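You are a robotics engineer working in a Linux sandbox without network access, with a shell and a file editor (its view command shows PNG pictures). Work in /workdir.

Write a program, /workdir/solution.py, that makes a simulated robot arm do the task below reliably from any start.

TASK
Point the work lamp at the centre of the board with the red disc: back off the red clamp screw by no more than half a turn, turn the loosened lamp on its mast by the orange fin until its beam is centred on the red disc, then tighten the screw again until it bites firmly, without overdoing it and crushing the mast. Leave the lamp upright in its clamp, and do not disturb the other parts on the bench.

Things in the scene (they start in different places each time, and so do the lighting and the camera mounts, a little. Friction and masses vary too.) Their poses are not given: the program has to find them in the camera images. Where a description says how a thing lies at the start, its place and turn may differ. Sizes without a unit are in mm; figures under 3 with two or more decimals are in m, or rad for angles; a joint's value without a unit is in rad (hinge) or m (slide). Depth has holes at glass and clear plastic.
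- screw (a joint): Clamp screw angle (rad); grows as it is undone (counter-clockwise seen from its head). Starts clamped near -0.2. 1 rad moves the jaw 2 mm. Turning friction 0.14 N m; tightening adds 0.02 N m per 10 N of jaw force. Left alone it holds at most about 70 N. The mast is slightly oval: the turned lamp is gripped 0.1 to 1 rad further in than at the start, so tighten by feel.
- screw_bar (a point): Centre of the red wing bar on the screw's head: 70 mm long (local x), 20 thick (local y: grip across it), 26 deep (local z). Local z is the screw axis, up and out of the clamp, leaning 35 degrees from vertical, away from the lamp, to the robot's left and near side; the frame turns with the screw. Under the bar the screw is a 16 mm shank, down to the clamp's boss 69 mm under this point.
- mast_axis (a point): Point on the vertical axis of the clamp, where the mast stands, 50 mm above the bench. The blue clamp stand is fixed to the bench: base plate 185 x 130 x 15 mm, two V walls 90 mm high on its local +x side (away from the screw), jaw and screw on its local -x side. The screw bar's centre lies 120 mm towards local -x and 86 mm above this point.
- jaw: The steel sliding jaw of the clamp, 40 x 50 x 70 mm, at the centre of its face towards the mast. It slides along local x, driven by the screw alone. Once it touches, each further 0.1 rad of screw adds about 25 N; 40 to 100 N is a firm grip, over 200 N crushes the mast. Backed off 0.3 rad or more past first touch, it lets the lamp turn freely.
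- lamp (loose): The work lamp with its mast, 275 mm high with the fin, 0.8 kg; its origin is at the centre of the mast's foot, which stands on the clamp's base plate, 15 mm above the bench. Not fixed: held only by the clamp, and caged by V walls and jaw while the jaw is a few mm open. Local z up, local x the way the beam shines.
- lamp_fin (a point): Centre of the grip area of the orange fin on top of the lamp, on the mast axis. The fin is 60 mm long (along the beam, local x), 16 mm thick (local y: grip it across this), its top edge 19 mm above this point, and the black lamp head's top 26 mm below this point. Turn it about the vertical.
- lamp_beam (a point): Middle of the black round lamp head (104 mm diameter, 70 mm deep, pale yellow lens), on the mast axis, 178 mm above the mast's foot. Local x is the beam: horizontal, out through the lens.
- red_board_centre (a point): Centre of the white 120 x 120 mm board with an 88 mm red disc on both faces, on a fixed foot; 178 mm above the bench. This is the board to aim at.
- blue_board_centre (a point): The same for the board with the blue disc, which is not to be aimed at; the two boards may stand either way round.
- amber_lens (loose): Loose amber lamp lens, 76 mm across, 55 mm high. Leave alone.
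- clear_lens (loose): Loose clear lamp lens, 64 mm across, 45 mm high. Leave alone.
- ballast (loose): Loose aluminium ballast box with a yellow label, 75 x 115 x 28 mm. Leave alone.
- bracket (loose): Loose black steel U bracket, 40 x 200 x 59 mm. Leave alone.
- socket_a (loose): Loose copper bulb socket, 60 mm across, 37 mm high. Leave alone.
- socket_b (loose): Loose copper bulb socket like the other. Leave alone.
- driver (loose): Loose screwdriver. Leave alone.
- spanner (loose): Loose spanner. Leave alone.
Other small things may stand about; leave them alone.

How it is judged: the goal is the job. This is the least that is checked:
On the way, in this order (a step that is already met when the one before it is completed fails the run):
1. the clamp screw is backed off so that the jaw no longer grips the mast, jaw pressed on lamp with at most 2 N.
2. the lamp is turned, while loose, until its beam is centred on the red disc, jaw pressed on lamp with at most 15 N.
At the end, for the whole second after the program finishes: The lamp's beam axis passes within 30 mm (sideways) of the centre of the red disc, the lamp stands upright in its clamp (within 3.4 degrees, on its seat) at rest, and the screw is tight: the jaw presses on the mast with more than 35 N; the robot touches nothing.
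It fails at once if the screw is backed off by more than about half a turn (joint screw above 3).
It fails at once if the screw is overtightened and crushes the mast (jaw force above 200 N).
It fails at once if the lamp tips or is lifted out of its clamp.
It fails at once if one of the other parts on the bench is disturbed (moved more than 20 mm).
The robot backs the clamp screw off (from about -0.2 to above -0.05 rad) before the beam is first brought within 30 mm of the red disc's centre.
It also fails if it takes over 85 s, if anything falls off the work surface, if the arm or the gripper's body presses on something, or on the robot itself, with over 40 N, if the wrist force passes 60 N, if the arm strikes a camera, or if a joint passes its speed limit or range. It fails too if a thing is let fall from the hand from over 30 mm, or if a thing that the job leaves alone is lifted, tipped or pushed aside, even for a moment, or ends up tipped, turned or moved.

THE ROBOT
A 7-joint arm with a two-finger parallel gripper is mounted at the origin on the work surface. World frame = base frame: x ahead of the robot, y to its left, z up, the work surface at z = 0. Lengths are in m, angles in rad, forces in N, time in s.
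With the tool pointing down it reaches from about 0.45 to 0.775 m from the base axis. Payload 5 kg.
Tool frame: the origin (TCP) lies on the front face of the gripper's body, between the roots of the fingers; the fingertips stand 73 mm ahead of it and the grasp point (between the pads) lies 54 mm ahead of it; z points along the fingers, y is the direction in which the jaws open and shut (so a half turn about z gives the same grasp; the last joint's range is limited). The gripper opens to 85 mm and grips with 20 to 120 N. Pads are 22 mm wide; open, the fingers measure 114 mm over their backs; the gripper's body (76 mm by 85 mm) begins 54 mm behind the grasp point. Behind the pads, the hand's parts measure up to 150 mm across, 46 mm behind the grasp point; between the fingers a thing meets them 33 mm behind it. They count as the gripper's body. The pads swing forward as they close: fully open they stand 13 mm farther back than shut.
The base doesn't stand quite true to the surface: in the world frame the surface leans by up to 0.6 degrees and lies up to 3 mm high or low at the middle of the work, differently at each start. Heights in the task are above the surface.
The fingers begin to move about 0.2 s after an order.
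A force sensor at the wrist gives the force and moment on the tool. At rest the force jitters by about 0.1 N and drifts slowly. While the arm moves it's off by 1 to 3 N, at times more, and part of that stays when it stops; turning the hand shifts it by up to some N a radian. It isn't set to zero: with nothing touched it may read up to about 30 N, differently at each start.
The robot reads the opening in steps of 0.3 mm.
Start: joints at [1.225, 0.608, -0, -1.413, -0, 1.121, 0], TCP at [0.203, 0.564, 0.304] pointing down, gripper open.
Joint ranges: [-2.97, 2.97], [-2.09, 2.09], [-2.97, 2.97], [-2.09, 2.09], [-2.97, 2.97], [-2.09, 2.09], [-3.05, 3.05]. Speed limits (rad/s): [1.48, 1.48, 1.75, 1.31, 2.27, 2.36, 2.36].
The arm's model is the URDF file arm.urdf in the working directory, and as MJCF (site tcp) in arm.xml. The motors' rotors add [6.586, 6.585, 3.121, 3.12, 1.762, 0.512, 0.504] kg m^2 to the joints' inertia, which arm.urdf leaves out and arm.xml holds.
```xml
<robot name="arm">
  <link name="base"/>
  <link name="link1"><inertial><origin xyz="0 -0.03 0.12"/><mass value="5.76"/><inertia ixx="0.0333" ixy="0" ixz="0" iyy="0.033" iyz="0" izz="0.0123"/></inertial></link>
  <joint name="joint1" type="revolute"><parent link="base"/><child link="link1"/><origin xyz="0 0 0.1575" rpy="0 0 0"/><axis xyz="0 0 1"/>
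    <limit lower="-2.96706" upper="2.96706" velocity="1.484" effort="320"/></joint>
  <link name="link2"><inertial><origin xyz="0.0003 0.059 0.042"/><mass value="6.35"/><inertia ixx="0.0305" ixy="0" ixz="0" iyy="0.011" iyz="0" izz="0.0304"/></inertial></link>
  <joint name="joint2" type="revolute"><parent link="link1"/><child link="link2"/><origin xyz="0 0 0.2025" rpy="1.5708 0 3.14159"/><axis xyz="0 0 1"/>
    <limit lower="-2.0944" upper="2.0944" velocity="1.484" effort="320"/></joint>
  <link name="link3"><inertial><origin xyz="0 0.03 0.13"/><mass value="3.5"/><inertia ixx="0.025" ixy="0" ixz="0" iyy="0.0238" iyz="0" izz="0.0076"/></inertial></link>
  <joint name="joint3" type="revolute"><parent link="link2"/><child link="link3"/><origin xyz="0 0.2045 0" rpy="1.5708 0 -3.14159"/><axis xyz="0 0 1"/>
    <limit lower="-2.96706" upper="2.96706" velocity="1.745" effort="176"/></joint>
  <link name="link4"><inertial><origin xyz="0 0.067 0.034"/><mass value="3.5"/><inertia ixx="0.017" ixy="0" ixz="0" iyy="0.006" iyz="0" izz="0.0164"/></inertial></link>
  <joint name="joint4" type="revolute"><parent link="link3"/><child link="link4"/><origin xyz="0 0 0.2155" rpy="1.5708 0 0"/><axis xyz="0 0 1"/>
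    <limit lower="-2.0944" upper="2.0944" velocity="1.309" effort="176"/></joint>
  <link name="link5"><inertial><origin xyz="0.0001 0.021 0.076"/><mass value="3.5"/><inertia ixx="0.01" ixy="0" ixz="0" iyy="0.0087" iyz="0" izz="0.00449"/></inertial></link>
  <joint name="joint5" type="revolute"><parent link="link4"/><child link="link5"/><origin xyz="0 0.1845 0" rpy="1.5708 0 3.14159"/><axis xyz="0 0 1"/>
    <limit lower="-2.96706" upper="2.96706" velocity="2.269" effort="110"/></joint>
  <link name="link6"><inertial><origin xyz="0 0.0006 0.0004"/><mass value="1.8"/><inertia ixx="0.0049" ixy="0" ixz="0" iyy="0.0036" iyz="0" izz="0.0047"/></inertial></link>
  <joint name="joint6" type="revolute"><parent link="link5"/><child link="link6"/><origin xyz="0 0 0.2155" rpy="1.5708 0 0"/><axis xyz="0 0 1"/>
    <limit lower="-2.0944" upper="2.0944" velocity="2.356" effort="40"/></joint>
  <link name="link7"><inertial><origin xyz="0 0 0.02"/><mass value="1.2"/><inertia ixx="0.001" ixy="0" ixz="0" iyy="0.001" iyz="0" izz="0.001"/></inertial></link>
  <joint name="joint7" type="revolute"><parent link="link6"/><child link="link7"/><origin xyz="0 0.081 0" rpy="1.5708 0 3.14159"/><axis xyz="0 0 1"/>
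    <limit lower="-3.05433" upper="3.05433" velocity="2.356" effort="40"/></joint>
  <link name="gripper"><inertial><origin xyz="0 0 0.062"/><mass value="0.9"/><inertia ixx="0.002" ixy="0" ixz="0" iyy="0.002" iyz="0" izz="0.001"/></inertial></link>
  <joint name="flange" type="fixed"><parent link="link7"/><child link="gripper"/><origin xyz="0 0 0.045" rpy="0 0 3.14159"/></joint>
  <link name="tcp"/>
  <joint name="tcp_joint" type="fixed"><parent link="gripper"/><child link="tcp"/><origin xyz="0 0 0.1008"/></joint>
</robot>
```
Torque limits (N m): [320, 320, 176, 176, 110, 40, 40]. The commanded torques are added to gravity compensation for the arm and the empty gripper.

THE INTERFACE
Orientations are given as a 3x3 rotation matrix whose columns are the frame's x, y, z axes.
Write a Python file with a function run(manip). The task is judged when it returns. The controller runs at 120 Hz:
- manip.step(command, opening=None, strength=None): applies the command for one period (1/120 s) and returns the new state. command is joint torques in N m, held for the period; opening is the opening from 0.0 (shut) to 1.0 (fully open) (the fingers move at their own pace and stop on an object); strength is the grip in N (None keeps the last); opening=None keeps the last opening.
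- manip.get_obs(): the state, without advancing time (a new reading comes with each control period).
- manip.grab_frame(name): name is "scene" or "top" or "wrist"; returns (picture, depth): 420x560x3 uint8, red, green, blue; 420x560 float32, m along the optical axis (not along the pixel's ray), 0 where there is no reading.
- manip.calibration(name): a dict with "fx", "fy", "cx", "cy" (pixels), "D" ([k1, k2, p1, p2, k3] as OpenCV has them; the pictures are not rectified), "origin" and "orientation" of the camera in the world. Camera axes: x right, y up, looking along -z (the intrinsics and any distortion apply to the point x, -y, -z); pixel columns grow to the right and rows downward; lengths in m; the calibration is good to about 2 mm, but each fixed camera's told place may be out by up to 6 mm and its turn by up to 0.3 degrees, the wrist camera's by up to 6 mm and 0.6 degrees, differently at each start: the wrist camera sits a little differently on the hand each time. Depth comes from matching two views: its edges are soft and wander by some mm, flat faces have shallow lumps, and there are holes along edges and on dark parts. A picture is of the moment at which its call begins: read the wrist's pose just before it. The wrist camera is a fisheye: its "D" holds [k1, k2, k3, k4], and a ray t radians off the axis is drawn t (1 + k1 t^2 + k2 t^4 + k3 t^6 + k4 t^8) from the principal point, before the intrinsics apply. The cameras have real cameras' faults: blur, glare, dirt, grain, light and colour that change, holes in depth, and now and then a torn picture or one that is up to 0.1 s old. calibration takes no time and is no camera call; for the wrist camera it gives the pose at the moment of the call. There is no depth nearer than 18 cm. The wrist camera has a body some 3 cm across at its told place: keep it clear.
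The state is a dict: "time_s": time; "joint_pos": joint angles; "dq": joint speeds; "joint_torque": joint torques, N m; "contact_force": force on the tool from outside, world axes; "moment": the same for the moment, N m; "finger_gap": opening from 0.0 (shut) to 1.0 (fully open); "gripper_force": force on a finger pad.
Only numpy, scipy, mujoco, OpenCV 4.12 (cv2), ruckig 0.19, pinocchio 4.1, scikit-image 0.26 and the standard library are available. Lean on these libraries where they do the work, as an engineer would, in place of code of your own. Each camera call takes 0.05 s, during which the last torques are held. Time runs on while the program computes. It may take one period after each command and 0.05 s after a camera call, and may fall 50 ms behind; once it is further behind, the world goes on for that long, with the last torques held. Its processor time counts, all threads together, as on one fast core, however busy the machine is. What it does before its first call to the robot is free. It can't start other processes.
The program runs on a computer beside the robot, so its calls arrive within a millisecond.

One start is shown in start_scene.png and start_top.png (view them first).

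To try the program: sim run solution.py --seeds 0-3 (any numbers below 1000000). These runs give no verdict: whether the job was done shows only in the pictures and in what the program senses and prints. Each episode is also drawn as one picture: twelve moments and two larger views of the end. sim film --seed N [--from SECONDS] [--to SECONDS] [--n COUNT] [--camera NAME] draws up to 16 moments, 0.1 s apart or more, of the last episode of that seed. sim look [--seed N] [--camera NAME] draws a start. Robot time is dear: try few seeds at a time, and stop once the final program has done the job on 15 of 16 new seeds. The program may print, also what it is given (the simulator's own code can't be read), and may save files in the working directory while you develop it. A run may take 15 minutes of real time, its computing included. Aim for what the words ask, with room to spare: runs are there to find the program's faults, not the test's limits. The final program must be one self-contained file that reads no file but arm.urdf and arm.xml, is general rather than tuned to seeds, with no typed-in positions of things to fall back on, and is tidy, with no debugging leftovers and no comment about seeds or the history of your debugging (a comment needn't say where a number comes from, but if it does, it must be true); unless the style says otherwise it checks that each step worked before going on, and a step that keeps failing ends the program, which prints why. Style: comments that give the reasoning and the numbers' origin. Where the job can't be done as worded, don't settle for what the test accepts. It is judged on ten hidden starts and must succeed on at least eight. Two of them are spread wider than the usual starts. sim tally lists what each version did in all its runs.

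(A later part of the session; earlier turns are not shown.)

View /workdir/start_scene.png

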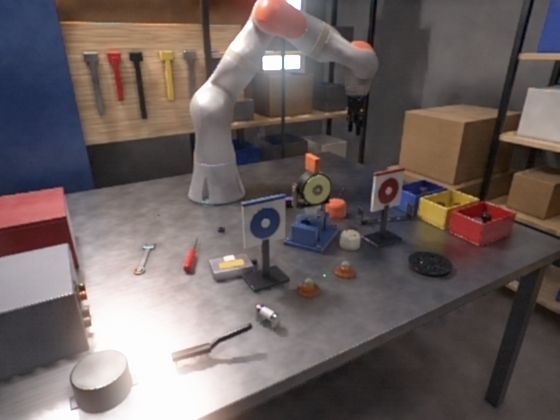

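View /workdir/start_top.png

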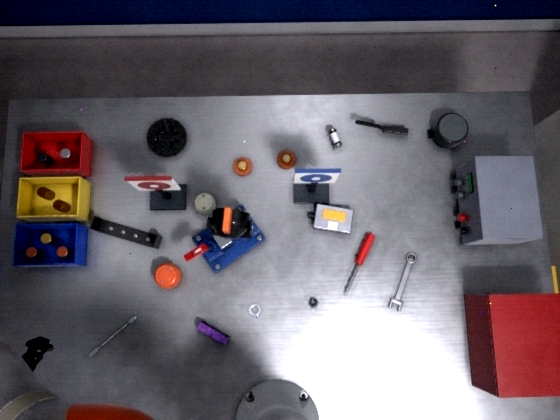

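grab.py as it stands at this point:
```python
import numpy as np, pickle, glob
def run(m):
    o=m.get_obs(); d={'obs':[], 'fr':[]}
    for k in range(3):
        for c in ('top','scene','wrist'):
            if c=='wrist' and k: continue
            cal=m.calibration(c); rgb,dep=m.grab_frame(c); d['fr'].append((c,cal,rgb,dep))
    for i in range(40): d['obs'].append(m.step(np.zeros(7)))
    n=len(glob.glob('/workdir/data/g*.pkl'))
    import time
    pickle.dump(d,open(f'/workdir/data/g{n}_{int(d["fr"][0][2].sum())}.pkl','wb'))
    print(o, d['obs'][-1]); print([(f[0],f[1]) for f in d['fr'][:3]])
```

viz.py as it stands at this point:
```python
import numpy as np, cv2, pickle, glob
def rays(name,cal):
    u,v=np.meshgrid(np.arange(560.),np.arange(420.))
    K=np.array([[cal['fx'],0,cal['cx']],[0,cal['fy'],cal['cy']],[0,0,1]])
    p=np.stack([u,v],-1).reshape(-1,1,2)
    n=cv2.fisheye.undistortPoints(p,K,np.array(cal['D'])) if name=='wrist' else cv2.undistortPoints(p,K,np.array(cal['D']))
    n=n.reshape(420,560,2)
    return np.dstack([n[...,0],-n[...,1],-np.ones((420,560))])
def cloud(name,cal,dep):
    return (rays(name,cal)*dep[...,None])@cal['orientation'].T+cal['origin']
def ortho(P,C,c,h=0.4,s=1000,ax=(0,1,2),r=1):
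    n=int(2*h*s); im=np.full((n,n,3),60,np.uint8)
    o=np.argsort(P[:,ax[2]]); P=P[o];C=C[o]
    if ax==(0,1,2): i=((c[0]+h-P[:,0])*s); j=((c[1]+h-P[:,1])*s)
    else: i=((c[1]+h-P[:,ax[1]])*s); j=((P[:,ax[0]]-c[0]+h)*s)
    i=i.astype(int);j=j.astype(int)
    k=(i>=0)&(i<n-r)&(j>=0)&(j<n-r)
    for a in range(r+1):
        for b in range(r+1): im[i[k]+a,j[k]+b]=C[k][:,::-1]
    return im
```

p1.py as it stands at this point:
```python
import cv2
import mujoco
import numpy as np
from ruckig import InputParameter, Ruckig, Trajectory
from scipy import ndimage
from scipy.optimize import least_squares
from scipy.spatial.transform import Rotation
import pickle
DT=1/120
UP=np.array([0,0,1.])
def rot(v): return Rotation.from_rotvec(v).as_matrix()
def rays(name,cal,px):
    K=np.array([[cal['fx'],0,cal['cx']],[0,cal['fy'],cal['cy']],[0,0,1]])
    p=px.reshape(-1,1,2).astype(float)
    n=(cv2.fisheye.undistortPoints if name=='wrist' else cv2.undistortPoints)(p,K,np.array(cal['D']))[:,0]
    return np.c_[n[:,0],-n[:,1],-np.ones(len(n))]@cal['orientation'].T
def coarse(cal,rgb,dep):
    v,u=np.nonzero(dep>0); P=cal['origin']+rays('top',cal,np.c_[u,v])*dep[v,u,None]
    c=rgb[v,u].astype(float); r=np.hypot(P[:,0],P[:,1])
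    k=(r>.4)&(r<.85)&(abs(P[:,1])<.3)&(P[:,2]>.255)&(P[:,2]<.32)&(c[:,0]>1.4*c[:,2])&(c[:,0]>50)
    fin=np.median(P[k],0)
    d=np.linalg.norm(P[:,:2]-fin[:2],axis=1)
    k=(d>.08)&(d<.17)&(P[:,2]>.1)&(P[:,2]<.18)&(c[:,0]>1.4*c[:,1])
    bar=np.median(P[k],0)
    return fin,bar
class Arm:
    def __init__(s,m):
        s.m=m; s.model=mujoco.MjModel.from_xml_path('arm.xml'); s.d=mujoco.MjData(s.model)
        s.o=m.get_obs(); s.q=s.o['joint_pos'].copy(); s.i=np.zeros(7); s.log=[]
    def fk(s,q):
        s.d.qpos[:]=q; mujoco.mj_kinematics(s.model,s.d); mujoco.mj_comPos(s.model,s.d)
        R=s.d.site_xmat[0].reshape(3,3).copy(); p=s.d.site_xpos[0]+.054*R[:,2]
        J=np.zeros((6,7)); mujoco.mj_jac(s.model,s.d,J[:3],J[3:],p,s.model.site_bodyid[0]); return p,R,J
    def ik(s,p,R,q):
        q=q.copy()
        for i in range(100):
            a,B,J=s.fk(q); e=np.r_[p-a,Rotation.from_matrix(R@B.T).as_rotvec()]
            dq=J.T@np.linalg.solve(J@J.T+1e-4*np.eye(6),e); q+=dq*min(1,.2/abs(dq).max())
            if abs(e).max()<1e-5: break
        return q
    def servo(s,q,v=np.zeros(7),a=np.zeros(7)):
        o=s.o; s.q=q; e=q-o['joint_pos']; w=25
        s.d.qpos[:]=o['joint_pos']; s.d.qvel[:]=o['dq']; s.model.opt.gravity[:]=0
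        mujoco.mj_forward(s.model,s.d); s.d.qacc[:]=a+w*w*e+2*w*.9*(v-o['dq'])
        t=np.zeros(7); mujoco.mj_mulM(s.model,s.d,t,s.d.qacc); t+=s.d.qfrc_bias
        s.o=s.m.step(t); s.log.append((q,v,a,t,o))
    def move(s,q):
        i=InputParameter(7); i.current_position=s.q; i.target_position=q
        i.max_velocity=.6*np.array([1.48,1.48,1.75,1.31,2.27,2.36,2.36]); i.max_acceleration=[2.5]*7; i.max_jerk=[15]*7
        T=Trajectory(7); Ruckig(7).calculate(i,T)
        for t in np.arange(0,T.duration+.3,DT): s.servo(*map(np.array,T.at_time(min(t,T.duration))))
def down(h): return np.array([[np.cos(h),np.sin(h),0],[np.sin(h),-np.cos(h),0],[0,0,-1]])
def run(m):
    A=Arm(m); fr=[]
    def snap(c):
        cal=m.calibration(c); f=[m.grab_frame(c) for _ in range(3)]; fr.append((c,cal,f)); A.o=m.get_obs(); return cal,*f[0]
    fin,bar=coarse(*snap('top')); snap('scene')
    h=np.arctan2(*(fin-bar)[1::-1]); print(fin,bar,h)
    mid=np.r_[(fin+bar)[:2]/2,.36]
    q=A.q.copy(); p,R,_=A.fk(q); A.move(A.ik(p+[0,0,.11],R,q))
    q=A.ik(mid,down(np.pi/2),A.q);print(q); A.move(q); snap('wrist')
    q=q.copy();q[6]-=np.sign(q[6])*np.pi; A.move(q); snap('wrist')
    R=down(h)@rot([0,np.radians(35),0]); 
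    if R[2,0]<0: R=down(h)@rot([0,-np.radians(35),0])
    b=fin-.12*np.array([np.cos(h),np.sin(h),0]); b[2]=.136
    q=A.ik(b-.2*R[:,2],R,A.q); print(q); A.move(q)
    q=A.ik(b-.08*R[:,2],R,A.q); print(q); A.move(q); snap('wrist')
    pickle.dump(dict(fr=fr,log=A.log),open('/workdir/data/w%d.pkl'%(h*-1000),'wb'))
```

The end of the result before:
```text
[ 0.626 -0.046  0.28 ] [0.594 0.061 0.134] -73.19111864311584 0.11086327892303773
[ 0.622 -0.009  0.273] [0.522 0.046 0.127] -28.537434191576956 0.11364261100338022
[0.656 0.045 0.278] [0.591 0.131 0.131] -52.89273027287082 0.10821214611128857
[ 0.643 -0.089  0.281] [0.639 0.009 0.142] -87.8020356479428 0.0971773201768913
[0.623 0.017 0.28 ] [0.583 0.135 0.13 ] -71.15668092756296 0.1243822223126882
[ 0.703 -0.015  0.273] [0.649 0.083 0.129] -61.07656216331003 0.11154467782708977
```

```bash
cd /workdir; cat > grab.py <<'E'
import numpy as np, pickle
def run(m):
    d={'fr':[]}
    for k in range(3):
        for c in ('top','scene'):
            cal=m.calibration(c); rgb,dep=m.grab_frame(c); d['fr'].append((c,cal,rgb,dep))
    pickle.dump(d,open(f'/workdir/data/h_{int(d["fr"][0][2].sum())}.pkl','wb'))
E
sim run grab.py --seeds 6-25 | grep -c ran;  python3 -c "
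from p1 import *
import glob
ims=[]
for f in sorted(glob.glob('data/[gh]*')):
    d=pickle.load(open(f,'rb'));a,b=coarse(*d['fr'][0][1:]);h=np.arctan2(*(a-b)[1::-1]);w=a[:2]-.281*np.array([np.cos(h),np.sin(h)]);print(f,a.round(3),b.round(3),np.degrees(h).round(),np.hypot(*(a-b)[:2]).round(3),np.hypot(*w).round(3))
    if 'h_' in f: ims.append(d['fr'][0][2][100:300,90:450,::-1])
cv2.imwrite('m.png',np.vstack([np.hstack(ims[i:i+4]) for i in range(0,20,4)]))
"
```

View /workdir/m.png

```text
20
data/g0_52206335.pkl [ 0.626 -0.046  0.28 ] [0.594 0.061 0.134] -73.0 0.111 0.589
data/g1_60672277.pkl [ 0.622 -0.009  0.273] [0.522 0.046 0.127] -29.0 0.114 0.395
data/g2_44510386.pkl [0.656 0.045 0.278] [0.591 0.131 0.131] -53.0 0.108 0.556
data/g3_50030588.pkl [ 0.643 -0.089  0.281] [0.639 0.009 0.142] -88.0 0.097 0.661
data/g4_72998173.pkl [0.623 0.017 0.28 ] [0.583 0.135 0.13 ] -71.0 0.124 0.603
data/g5_81484377.pkl [ 0.703 -0.015  0.273] [0.649 0.083 0.129] -61.0 0.112 0.612
data/h_110856603.pkl [0.511 0.097 0.279] [0.402 0.152 0.134] -27.0 0.121 0.343
data/h_132391797.pkl [ 0.626 -0.014  0.261] [0.587 0.116 0.123] -73.0 0.136 0.602
data/h_144801724.pkl [ 0.547 -0.088  0.282] [0.471 0.03  0.119] -57.0 0.14 0.422
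data/h_23818362.pkl [0.501 0.035 0.279] [0.435 0.141 0.13 ] -58.0 0.125 0.448
data/h_49437402.pkl [0.665 0.057 0.281] [0.654 0.161 0.134] -84.0 0.105 0.719
data/h_56370979.pkl [ 0.558 -0.001  0.281] [0.466 0.068 0.136] -37.0 0.115 0.373
data/h_56556673.pkl [ 0.545 -0.054  0.279] [0.505 0.051 0.133] -69.0 0.112 0.491
data/h_5711997.pkl [nan nan nan] [nan nan nan] nan nan nan
data/h_58421139.pkl [ 0.546 -0.017  0.282] [0.461 0.061 0.143] -43.0 0.115 0.381
data/h_62778568.pkl [0.621 0.062 0.283] [0.567 0.157 0.136] -60.0 0.11 0.572
data/h_62842833.pkl [ 0.577 -0.084  0.281] [0.542 0.028 0.133] -73.0 0.117 0.527
data/h_63002640.pkl [0.606 0.054 0.28 ] [0.574 0.155 0.134] -72.0 0.106 0.612
data/h_66771661.pkl [ 0.466 -0.107  0.276] [0.446 0.009 0.134] -80.0 0.118 0.451
data/h_67159945.pkl [0.549 0.002 0.278] [0.464 0.08  0.139] -43.0 0.116 0.393
data/h_70994862.pkl [ 0.489 -0.003  0.284] [0.424 0.088 0.134] -54.0 0.112 0.395
data/h_72434399.pkl [ 0.677 -0.002  0.28 ] [0.633 0.108 0.138] -68.0 0.119 0.629
data/h_73355501.pkl [ 0.557 -0.044  0.277] [nan nan nan] nan nan nan
data/h_75826145.pkl [ 0.609 -0.042  0.273] [0.573 0.054 0.134] -70.0 0.103 0.557
data/h_89797923.pkl [0.659 0.045 0.279] [0.602 0.155 0.13 ] -63.0 0.124 0.606
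data/h_91375580.pkl [0.689 0.059 0.274] [0.62  0.143 0.143] -51.0 0.11 0.58
numpy/_core/fromnumeric.py:3860: RuntimeWarning: Mean of empty slice.
  return _methods._mean(a, axis=axis, dtype=dtype,
numpy/_core/_methods.py:136: RuntimeWarning: invalid value encountered in divide
  ret = um.true_divide(
```

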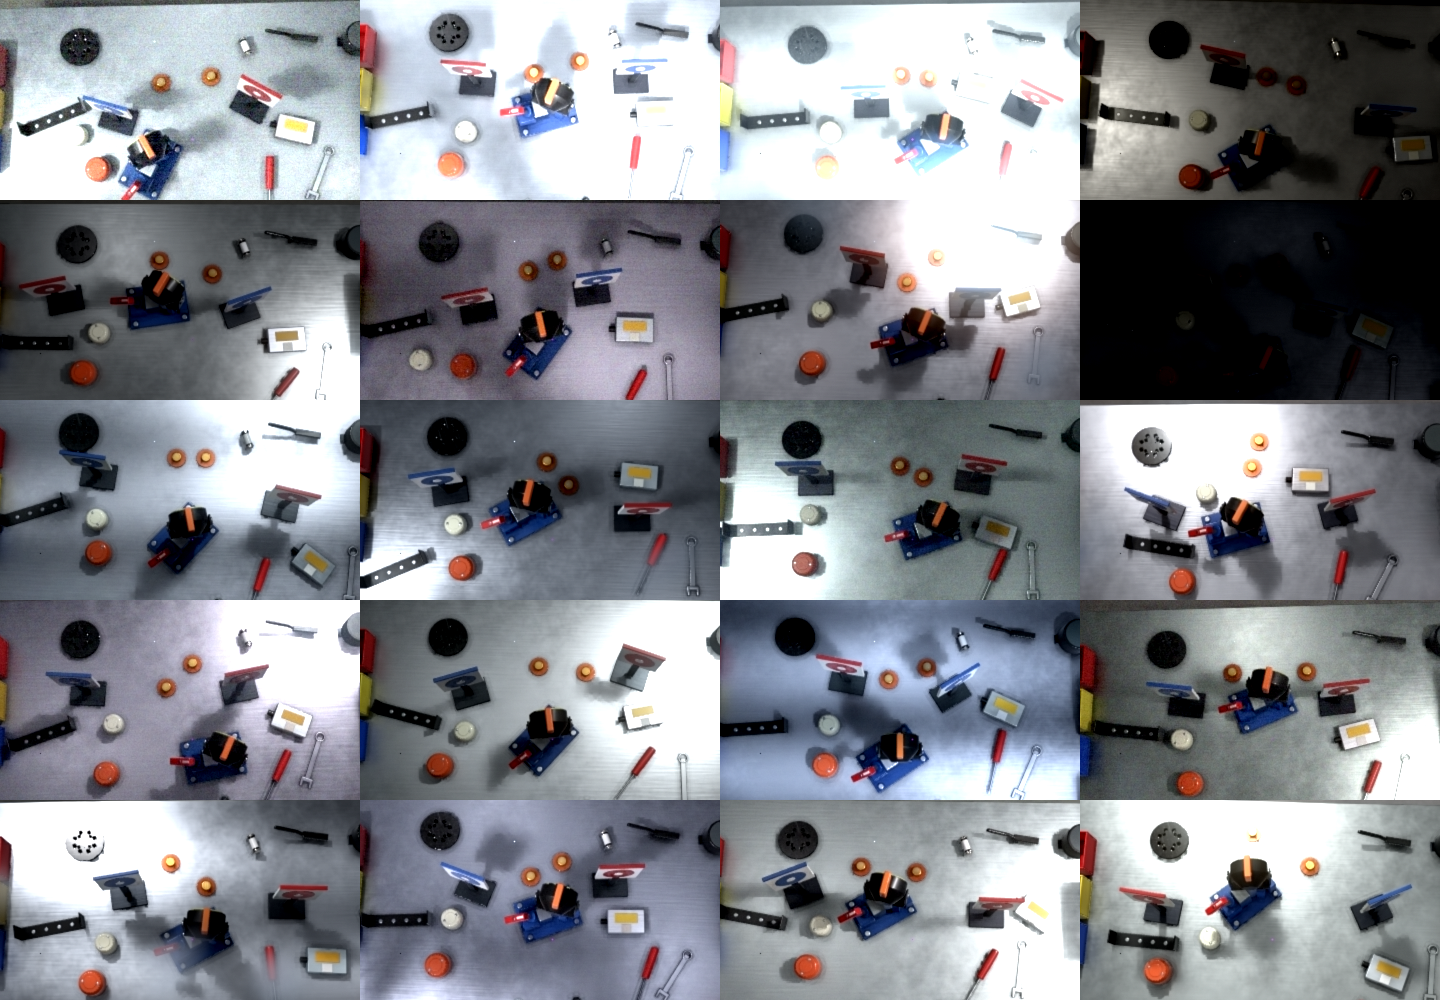

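```bash
cd /workdir; ls -tr data | grep h_ | tr '\n' ' '; python3 -c "
from viz import *
rows=[]
for n in ('5711997','144801724','132391797','73355501','23818362','110856603'):
    d=pickle.load(open(f'data/h_{n}.pkl','rb'));r2=[]
    for j in (0,1):
        F=d['fr'][j::2]; c,cal=F[0][:2]; print(n,c,[round(f[2].mean(),1) for f in F])
        rgb=np.mean([f[2] for f in F],0); rgb=np.clip(rgb*max(1,80/rgb.mean()),0,255).astype(np.uint8); dep=np.median([f[3] for f in F],0)
        P=cloud(c,cal,dep)
        z=cv2.applyColorMap(np.clip(P[...,2]/.32*255,0,255).astype(np.uint8),cv2.COLORMAP_TURBO);z[dep==0]=0
        sl=(slice(140,320),slice(130,410)) if c=='top' else (slice(125,305),slice(160,440))
        r2+=[rgb[sl][...,::-1],z[sl]]
    rows.append(np.hstack(r2))
cv2.imwrite('m2.png',cv2.resize(np.vstack(rows),None,fx=1.6,fy=1.6))
"
```

View /workdir/m2.png

```text
h_56370979.pkl h_5711997.pkl h_91375580.pkl h_110856603.pkl h_75826145.pkl h_89797923.pkl h_144801724.pkl h_62842833.pkl h_58421139.pkl h_67159945.pkl h_72434399.pkl h_62778568.pkl h_132391797.pkl h_49437402.pkl h_70994862.pkl h_63002640.pkl h_73355501.pkl h_56556673.pkl h_23818362.pkl h_66771661.pkl 5711997 top [np.float64(8.1), np.float64(9.1), np.float64(8.5)]
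5711997 scene [np.float64(132.5), np.float64(126.1), np.float64(132.4)]
144801724 top [np.float64(205.2), np.float64(209.0), np.float64(206.6)]
144801724 scene [np.float64(76.9), np.float64(79.2), np.float64(79.2)]
132391797 top [np.float64(187.6), np.float64(187.6), np.float64(180.0)]
132391797 scene [np.float64(68.2), np.float64(68.4), np.float64(68.5)]
73355501 top [np.float64(104.0), np.float64(101.0), np.float64(92.3)]
73355501 scene [np.float64(118.1), np.float64(113.0), np.float64(113.0)]
23818362 top [np.float64(33.8), np.float64(34.6), np.float64(35.4)]
23818362 scene [np.float64(94.7), np.float64(97.8), np.float64(99.7)]
110856603 top [np.float64(157.1), np.float64(157.4), np.float64(157.0)]
110856603 scene [np.float64(81.4), np.float64(85.4), np.float64(85.3)]
```

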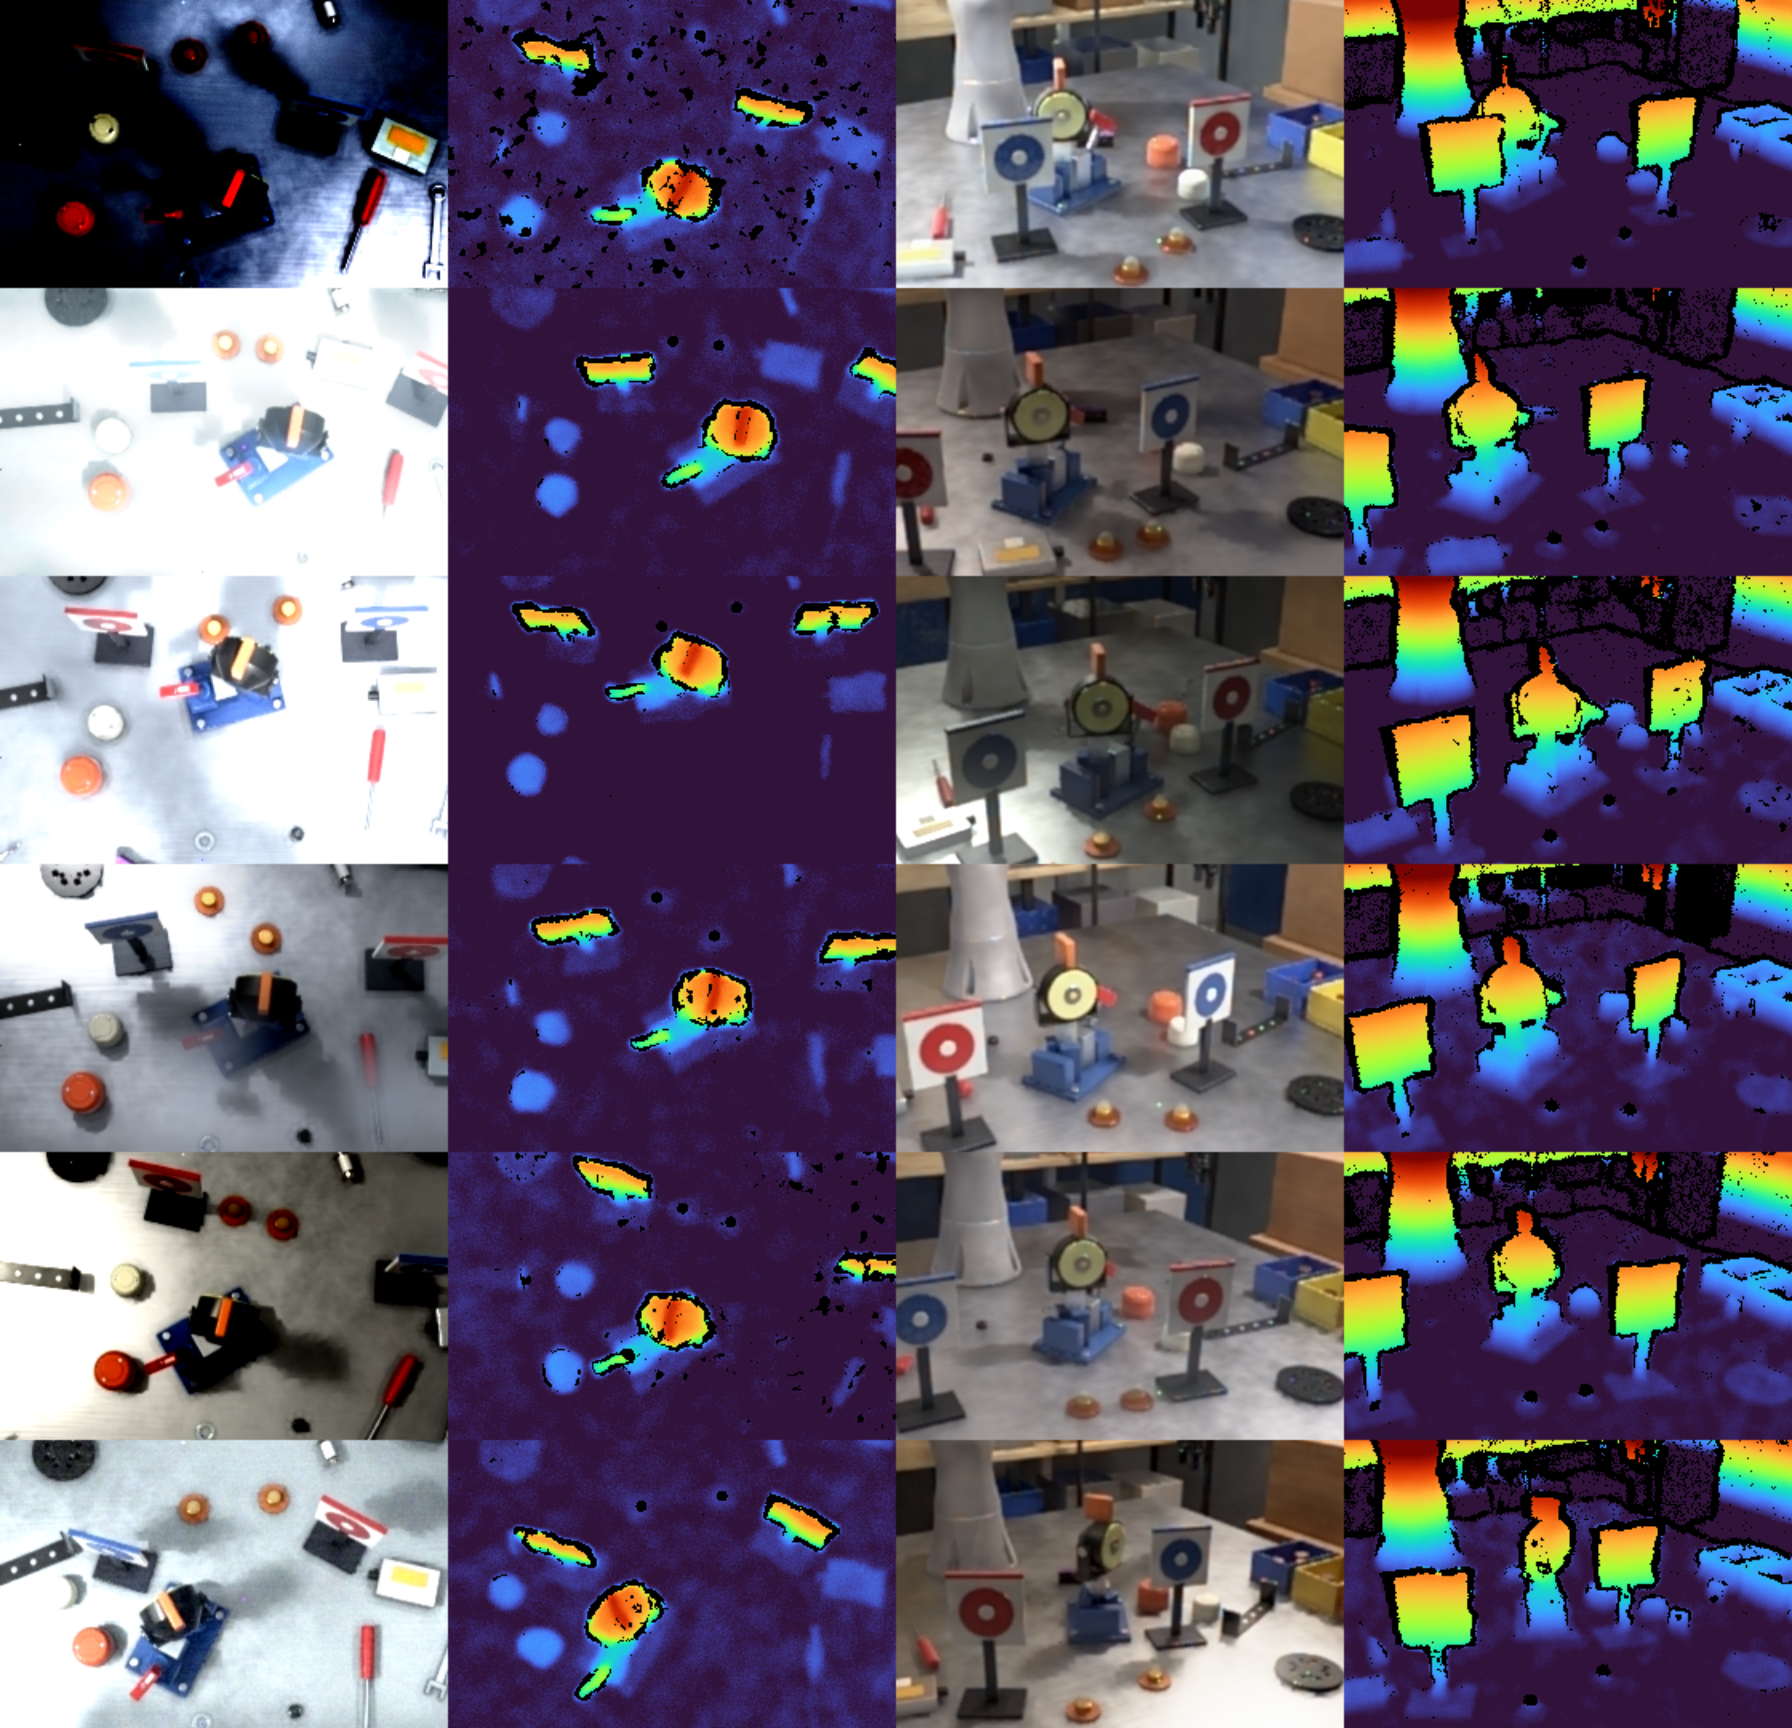

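```bash
cd /workdir; python3 - <<'E'
s=open('p1.py').read()
a=s.index('def coarse'); b=s.index('class Arm')
s=s[:a]+'''def coarse(cal,rgb,dep):
    v,u=np.nonzero(dep>0); P=cal['origin']+rays('top',cal,np.c_[u,v])*dep[v,u,None]
    r=np.hypot(P[:,0],P[:,1])
    k=(r>.4)&(r<.85)&(abs(P[:,1])<.3)&(P[:,2]>.26)&(P[:,2]<.32)
    fin=np.median(P[k],0)
    d=np.linalg.norm(P[:,:2]-fin[:2],axis=1)
    k=(d>.095)&(d<.15)&(P[:,2]>.11)&(P[:,2]<.16)&(P[:,0]<fin[0]+.03)
    bar=np.median(P[k],0)
    return fin,bar
'''+s[b:]
a=s.index('    mid=np.r_')
s=s[:a]+'''    mid=np.r_[(fin+bar)[:2]/2,.36]
    q=A.q.copy(); p,R,_=A.fk(q); A.move(A.ik(p+[0,0,.11],R,q)); marks=[len(A.log)]
    R=down(np.pi/2); q=A.ik(mid-R@[.0755,.0245,0],R,A.q); A.move(q); snap('wrist'); marks.append(len(A.log))
    R=down(-np.pi/2); q=q.copy();q[6]-=np.sign(q[6])*np.pi; q=A.ik(mid-R@[.0755,.0245,0],R,q); print(q); A.move(q); snap('wrist'); marks.append(len(A.log))
    b=fin-.12*np.array([np.cos(h),np.sin(h),0]); b[2]=.136
    ax=np.array([-np.cos(h)*.574,-np.sin(h)*.574,.819])
    R=down(h)@rot([0,np.radians(15),0])
    q=A.ik(b+[0,0,.22],R,A.q); assert q[3]>-2.05; A.move(q)
    q=A.ik(b+[0,0,.10]+.03*ax,R,A.q); print(q)
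    if q[3]>-2.05: A.move(q); snap('wrist')
    A.move(A.ik(b+[0,0,.24],R,A.q)); marks.append(len(A.log))
    q0=A.q; qs=[q0]
    for t in np.arange(0,4,DT):
        th=.9*(1-np.cos(t*np.pi/2))/2; qs.append(A.ik(b+[0,0,.24],rot(ax*th)@R,qs[-1])); A.servo(qs[-1],(qs[-1]-qs[-2])/DT)
    pickle.dump(dict(fr=fr,log=A.log,marks=marks),open('/workdir/data/w%d.pkl'%(h*-1000),'wb'))
'''
open('p1.py','w').write(s)
E
sim run p1.py --seeds 7,9,12 | cut -c1-300; ls data/w*
```

```text
seed 7: ran (16.4 s, 0.07 s of it while the program computed)
  peaks (forces smoothed over 0.04 s; joint_speed as a share of its limit): {'wrist_N': 3.56, 'joint_speed': 0.6}
  printed:
    [0.68849955 0.05890749 0.27734098] [0.61689195 0.14876167 0.14004875] -0.8979294575439037
    [ 0.34579845  0.80476491 -0.21278166 -0.80368103  0.15283832  1.54485092
      1.76392119]
    [ 0.51048872  0.61552549 -0.19852882 -1.40973219 -0.15494846  1.04735251
      1.32269951]
seed 9: ran (15.02 s, 0.06 s of it while the program computed)
  peaks (forces smoothed over 0.04 s; joint_speed as a share of its limit): {'wrist_N': 4.34, 'joint_speed': 0.6}
  printed:
    [0.50846306 0.09800834 0.27974997] [0.40209343 0.15168296 0.13723344] -0.4673245687643306
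    [ 0.61770729  0.34352509 -0.29065347 -1.532765    0.10092019  1.28006785
      1.884953  ]
    [ 0.69100333  0.13929245 -0.16263027 -2.08997989 -0.27897465  0.79014336
      1.18355397]
seed 12: ran (16.2 s, 0.05 s of it while the program computed)
  peaks (forces smoothed over 0.04 s; joint_speed as a share of its limit): {'wrist_N': 3.58, 'joint_speed': 0.6}
  printed:
    [0.65825971 0.04462615 0.2801508 ] [0.60175897 0.15252999 0.13645169] -1.0884308313607889
    [ 0.36721168  0.73366921 -0.2282572  -0.92902257  0.15257142  1.49286097
      1.75518277]
    [ 0.54359652  0.63152346 -0.23806006 -1.38858987 -0.13429516  1.10432588
      1.49965112]
seed 7 drawn, picture: /workdir/pics/film_29_7.png
seed 9 drawn, picture: /workdir/pics/film_29_9.png
seed 12 drawn, picture: /workdir/pics/film_29_12.png
3 run
data/w1088.pkl
data/w467.pkl
data/w897.pkl
```

```bash
cd /workdir; cat >> viz.py <<'E'
def plot(series,w=800,h=220):
    out=[]
    for name,Y in series:
        Y=np.array(Y,float); Y=Y.reshape(len(Y),-1); im=np.full((h,w,3),255,np.uint8); lo,hi=np.nanmin(Y),np.nanmax(Y); hi+=1e-9
        for g in np.linspace(lo,hi,5):
            y=int(h-10-(g-lo)/(hi-lo)*(h-30)); cv2.line(im,(0,y),(w,y),(220,220,220)); cv2.putText(im,'%.3g'%g,(0,y),0,.4,(0,0,0))
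        for j in range(Y.shape[1]):
            c=[(0,0,255),(0,160,0),(255,0,0),(0,180,220),(200,0,200),(180,180,0),(0,0,0)][j%7]
            cv2.polylines(im,[np.c_[np.linspace(40,w,len(Y)),h-10-(Y[:,j]-lo)/(hi-lo)*(h-30)].astype(np.int32)],False,c)
        cv2.putText(im,name,(300,12),0,.5,(0,0,0)); out.append(im)
    return np.vstack(out)
E
python3 -c "
from viz import *
from p1 import *
class M:
    def get_obs(s): return {'joint_pos':np.zeros(7)}
A=Arm(M())
rows=[];pl=[]
for f in sorted(glob.glob('data/w*')):
    d=pickle.load(open(f,'rb'));r=[]
    for c,cal,F in d['fr'][2:]:
        r.append(np.median([x[0] for x in F],0).astype(np.uint8)[40:300,130:430,::-1])
    while len(r)<3: r.append(r[0]*0)
    rows.append(np.hstack(r))
    L=d['log']; Rs=[A.fk(l[4]['joint_pos'])[1] for l in L]
    pl.append(plot([('err',[l[0]-l[4]['joint_pos'] for l in L]),('q',[l[0] for l in L]),('Fw',[l[4]['contact_force'] for l in L]),('Ft',[R.T@l[4]['contact_force'] for l,R in zip(L,Rs)]),('Mw',[l[4]['moment'] for l in L]),('Mt',[R.T@l[4]['moment'] for l,R in zip(L,Rs)]),('fb',[l[3] for l in L])],w=640))
cv2.imwrite('m.png',cv2.resize(np.vstack(rows),None,fx=2,fy=2,interpolation=cv2.INTER_CUBIC));cv2.imwrite('m2.png',np.hstack(pl))
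"
```

View /workdir/m.png

View /workdir/m2.png

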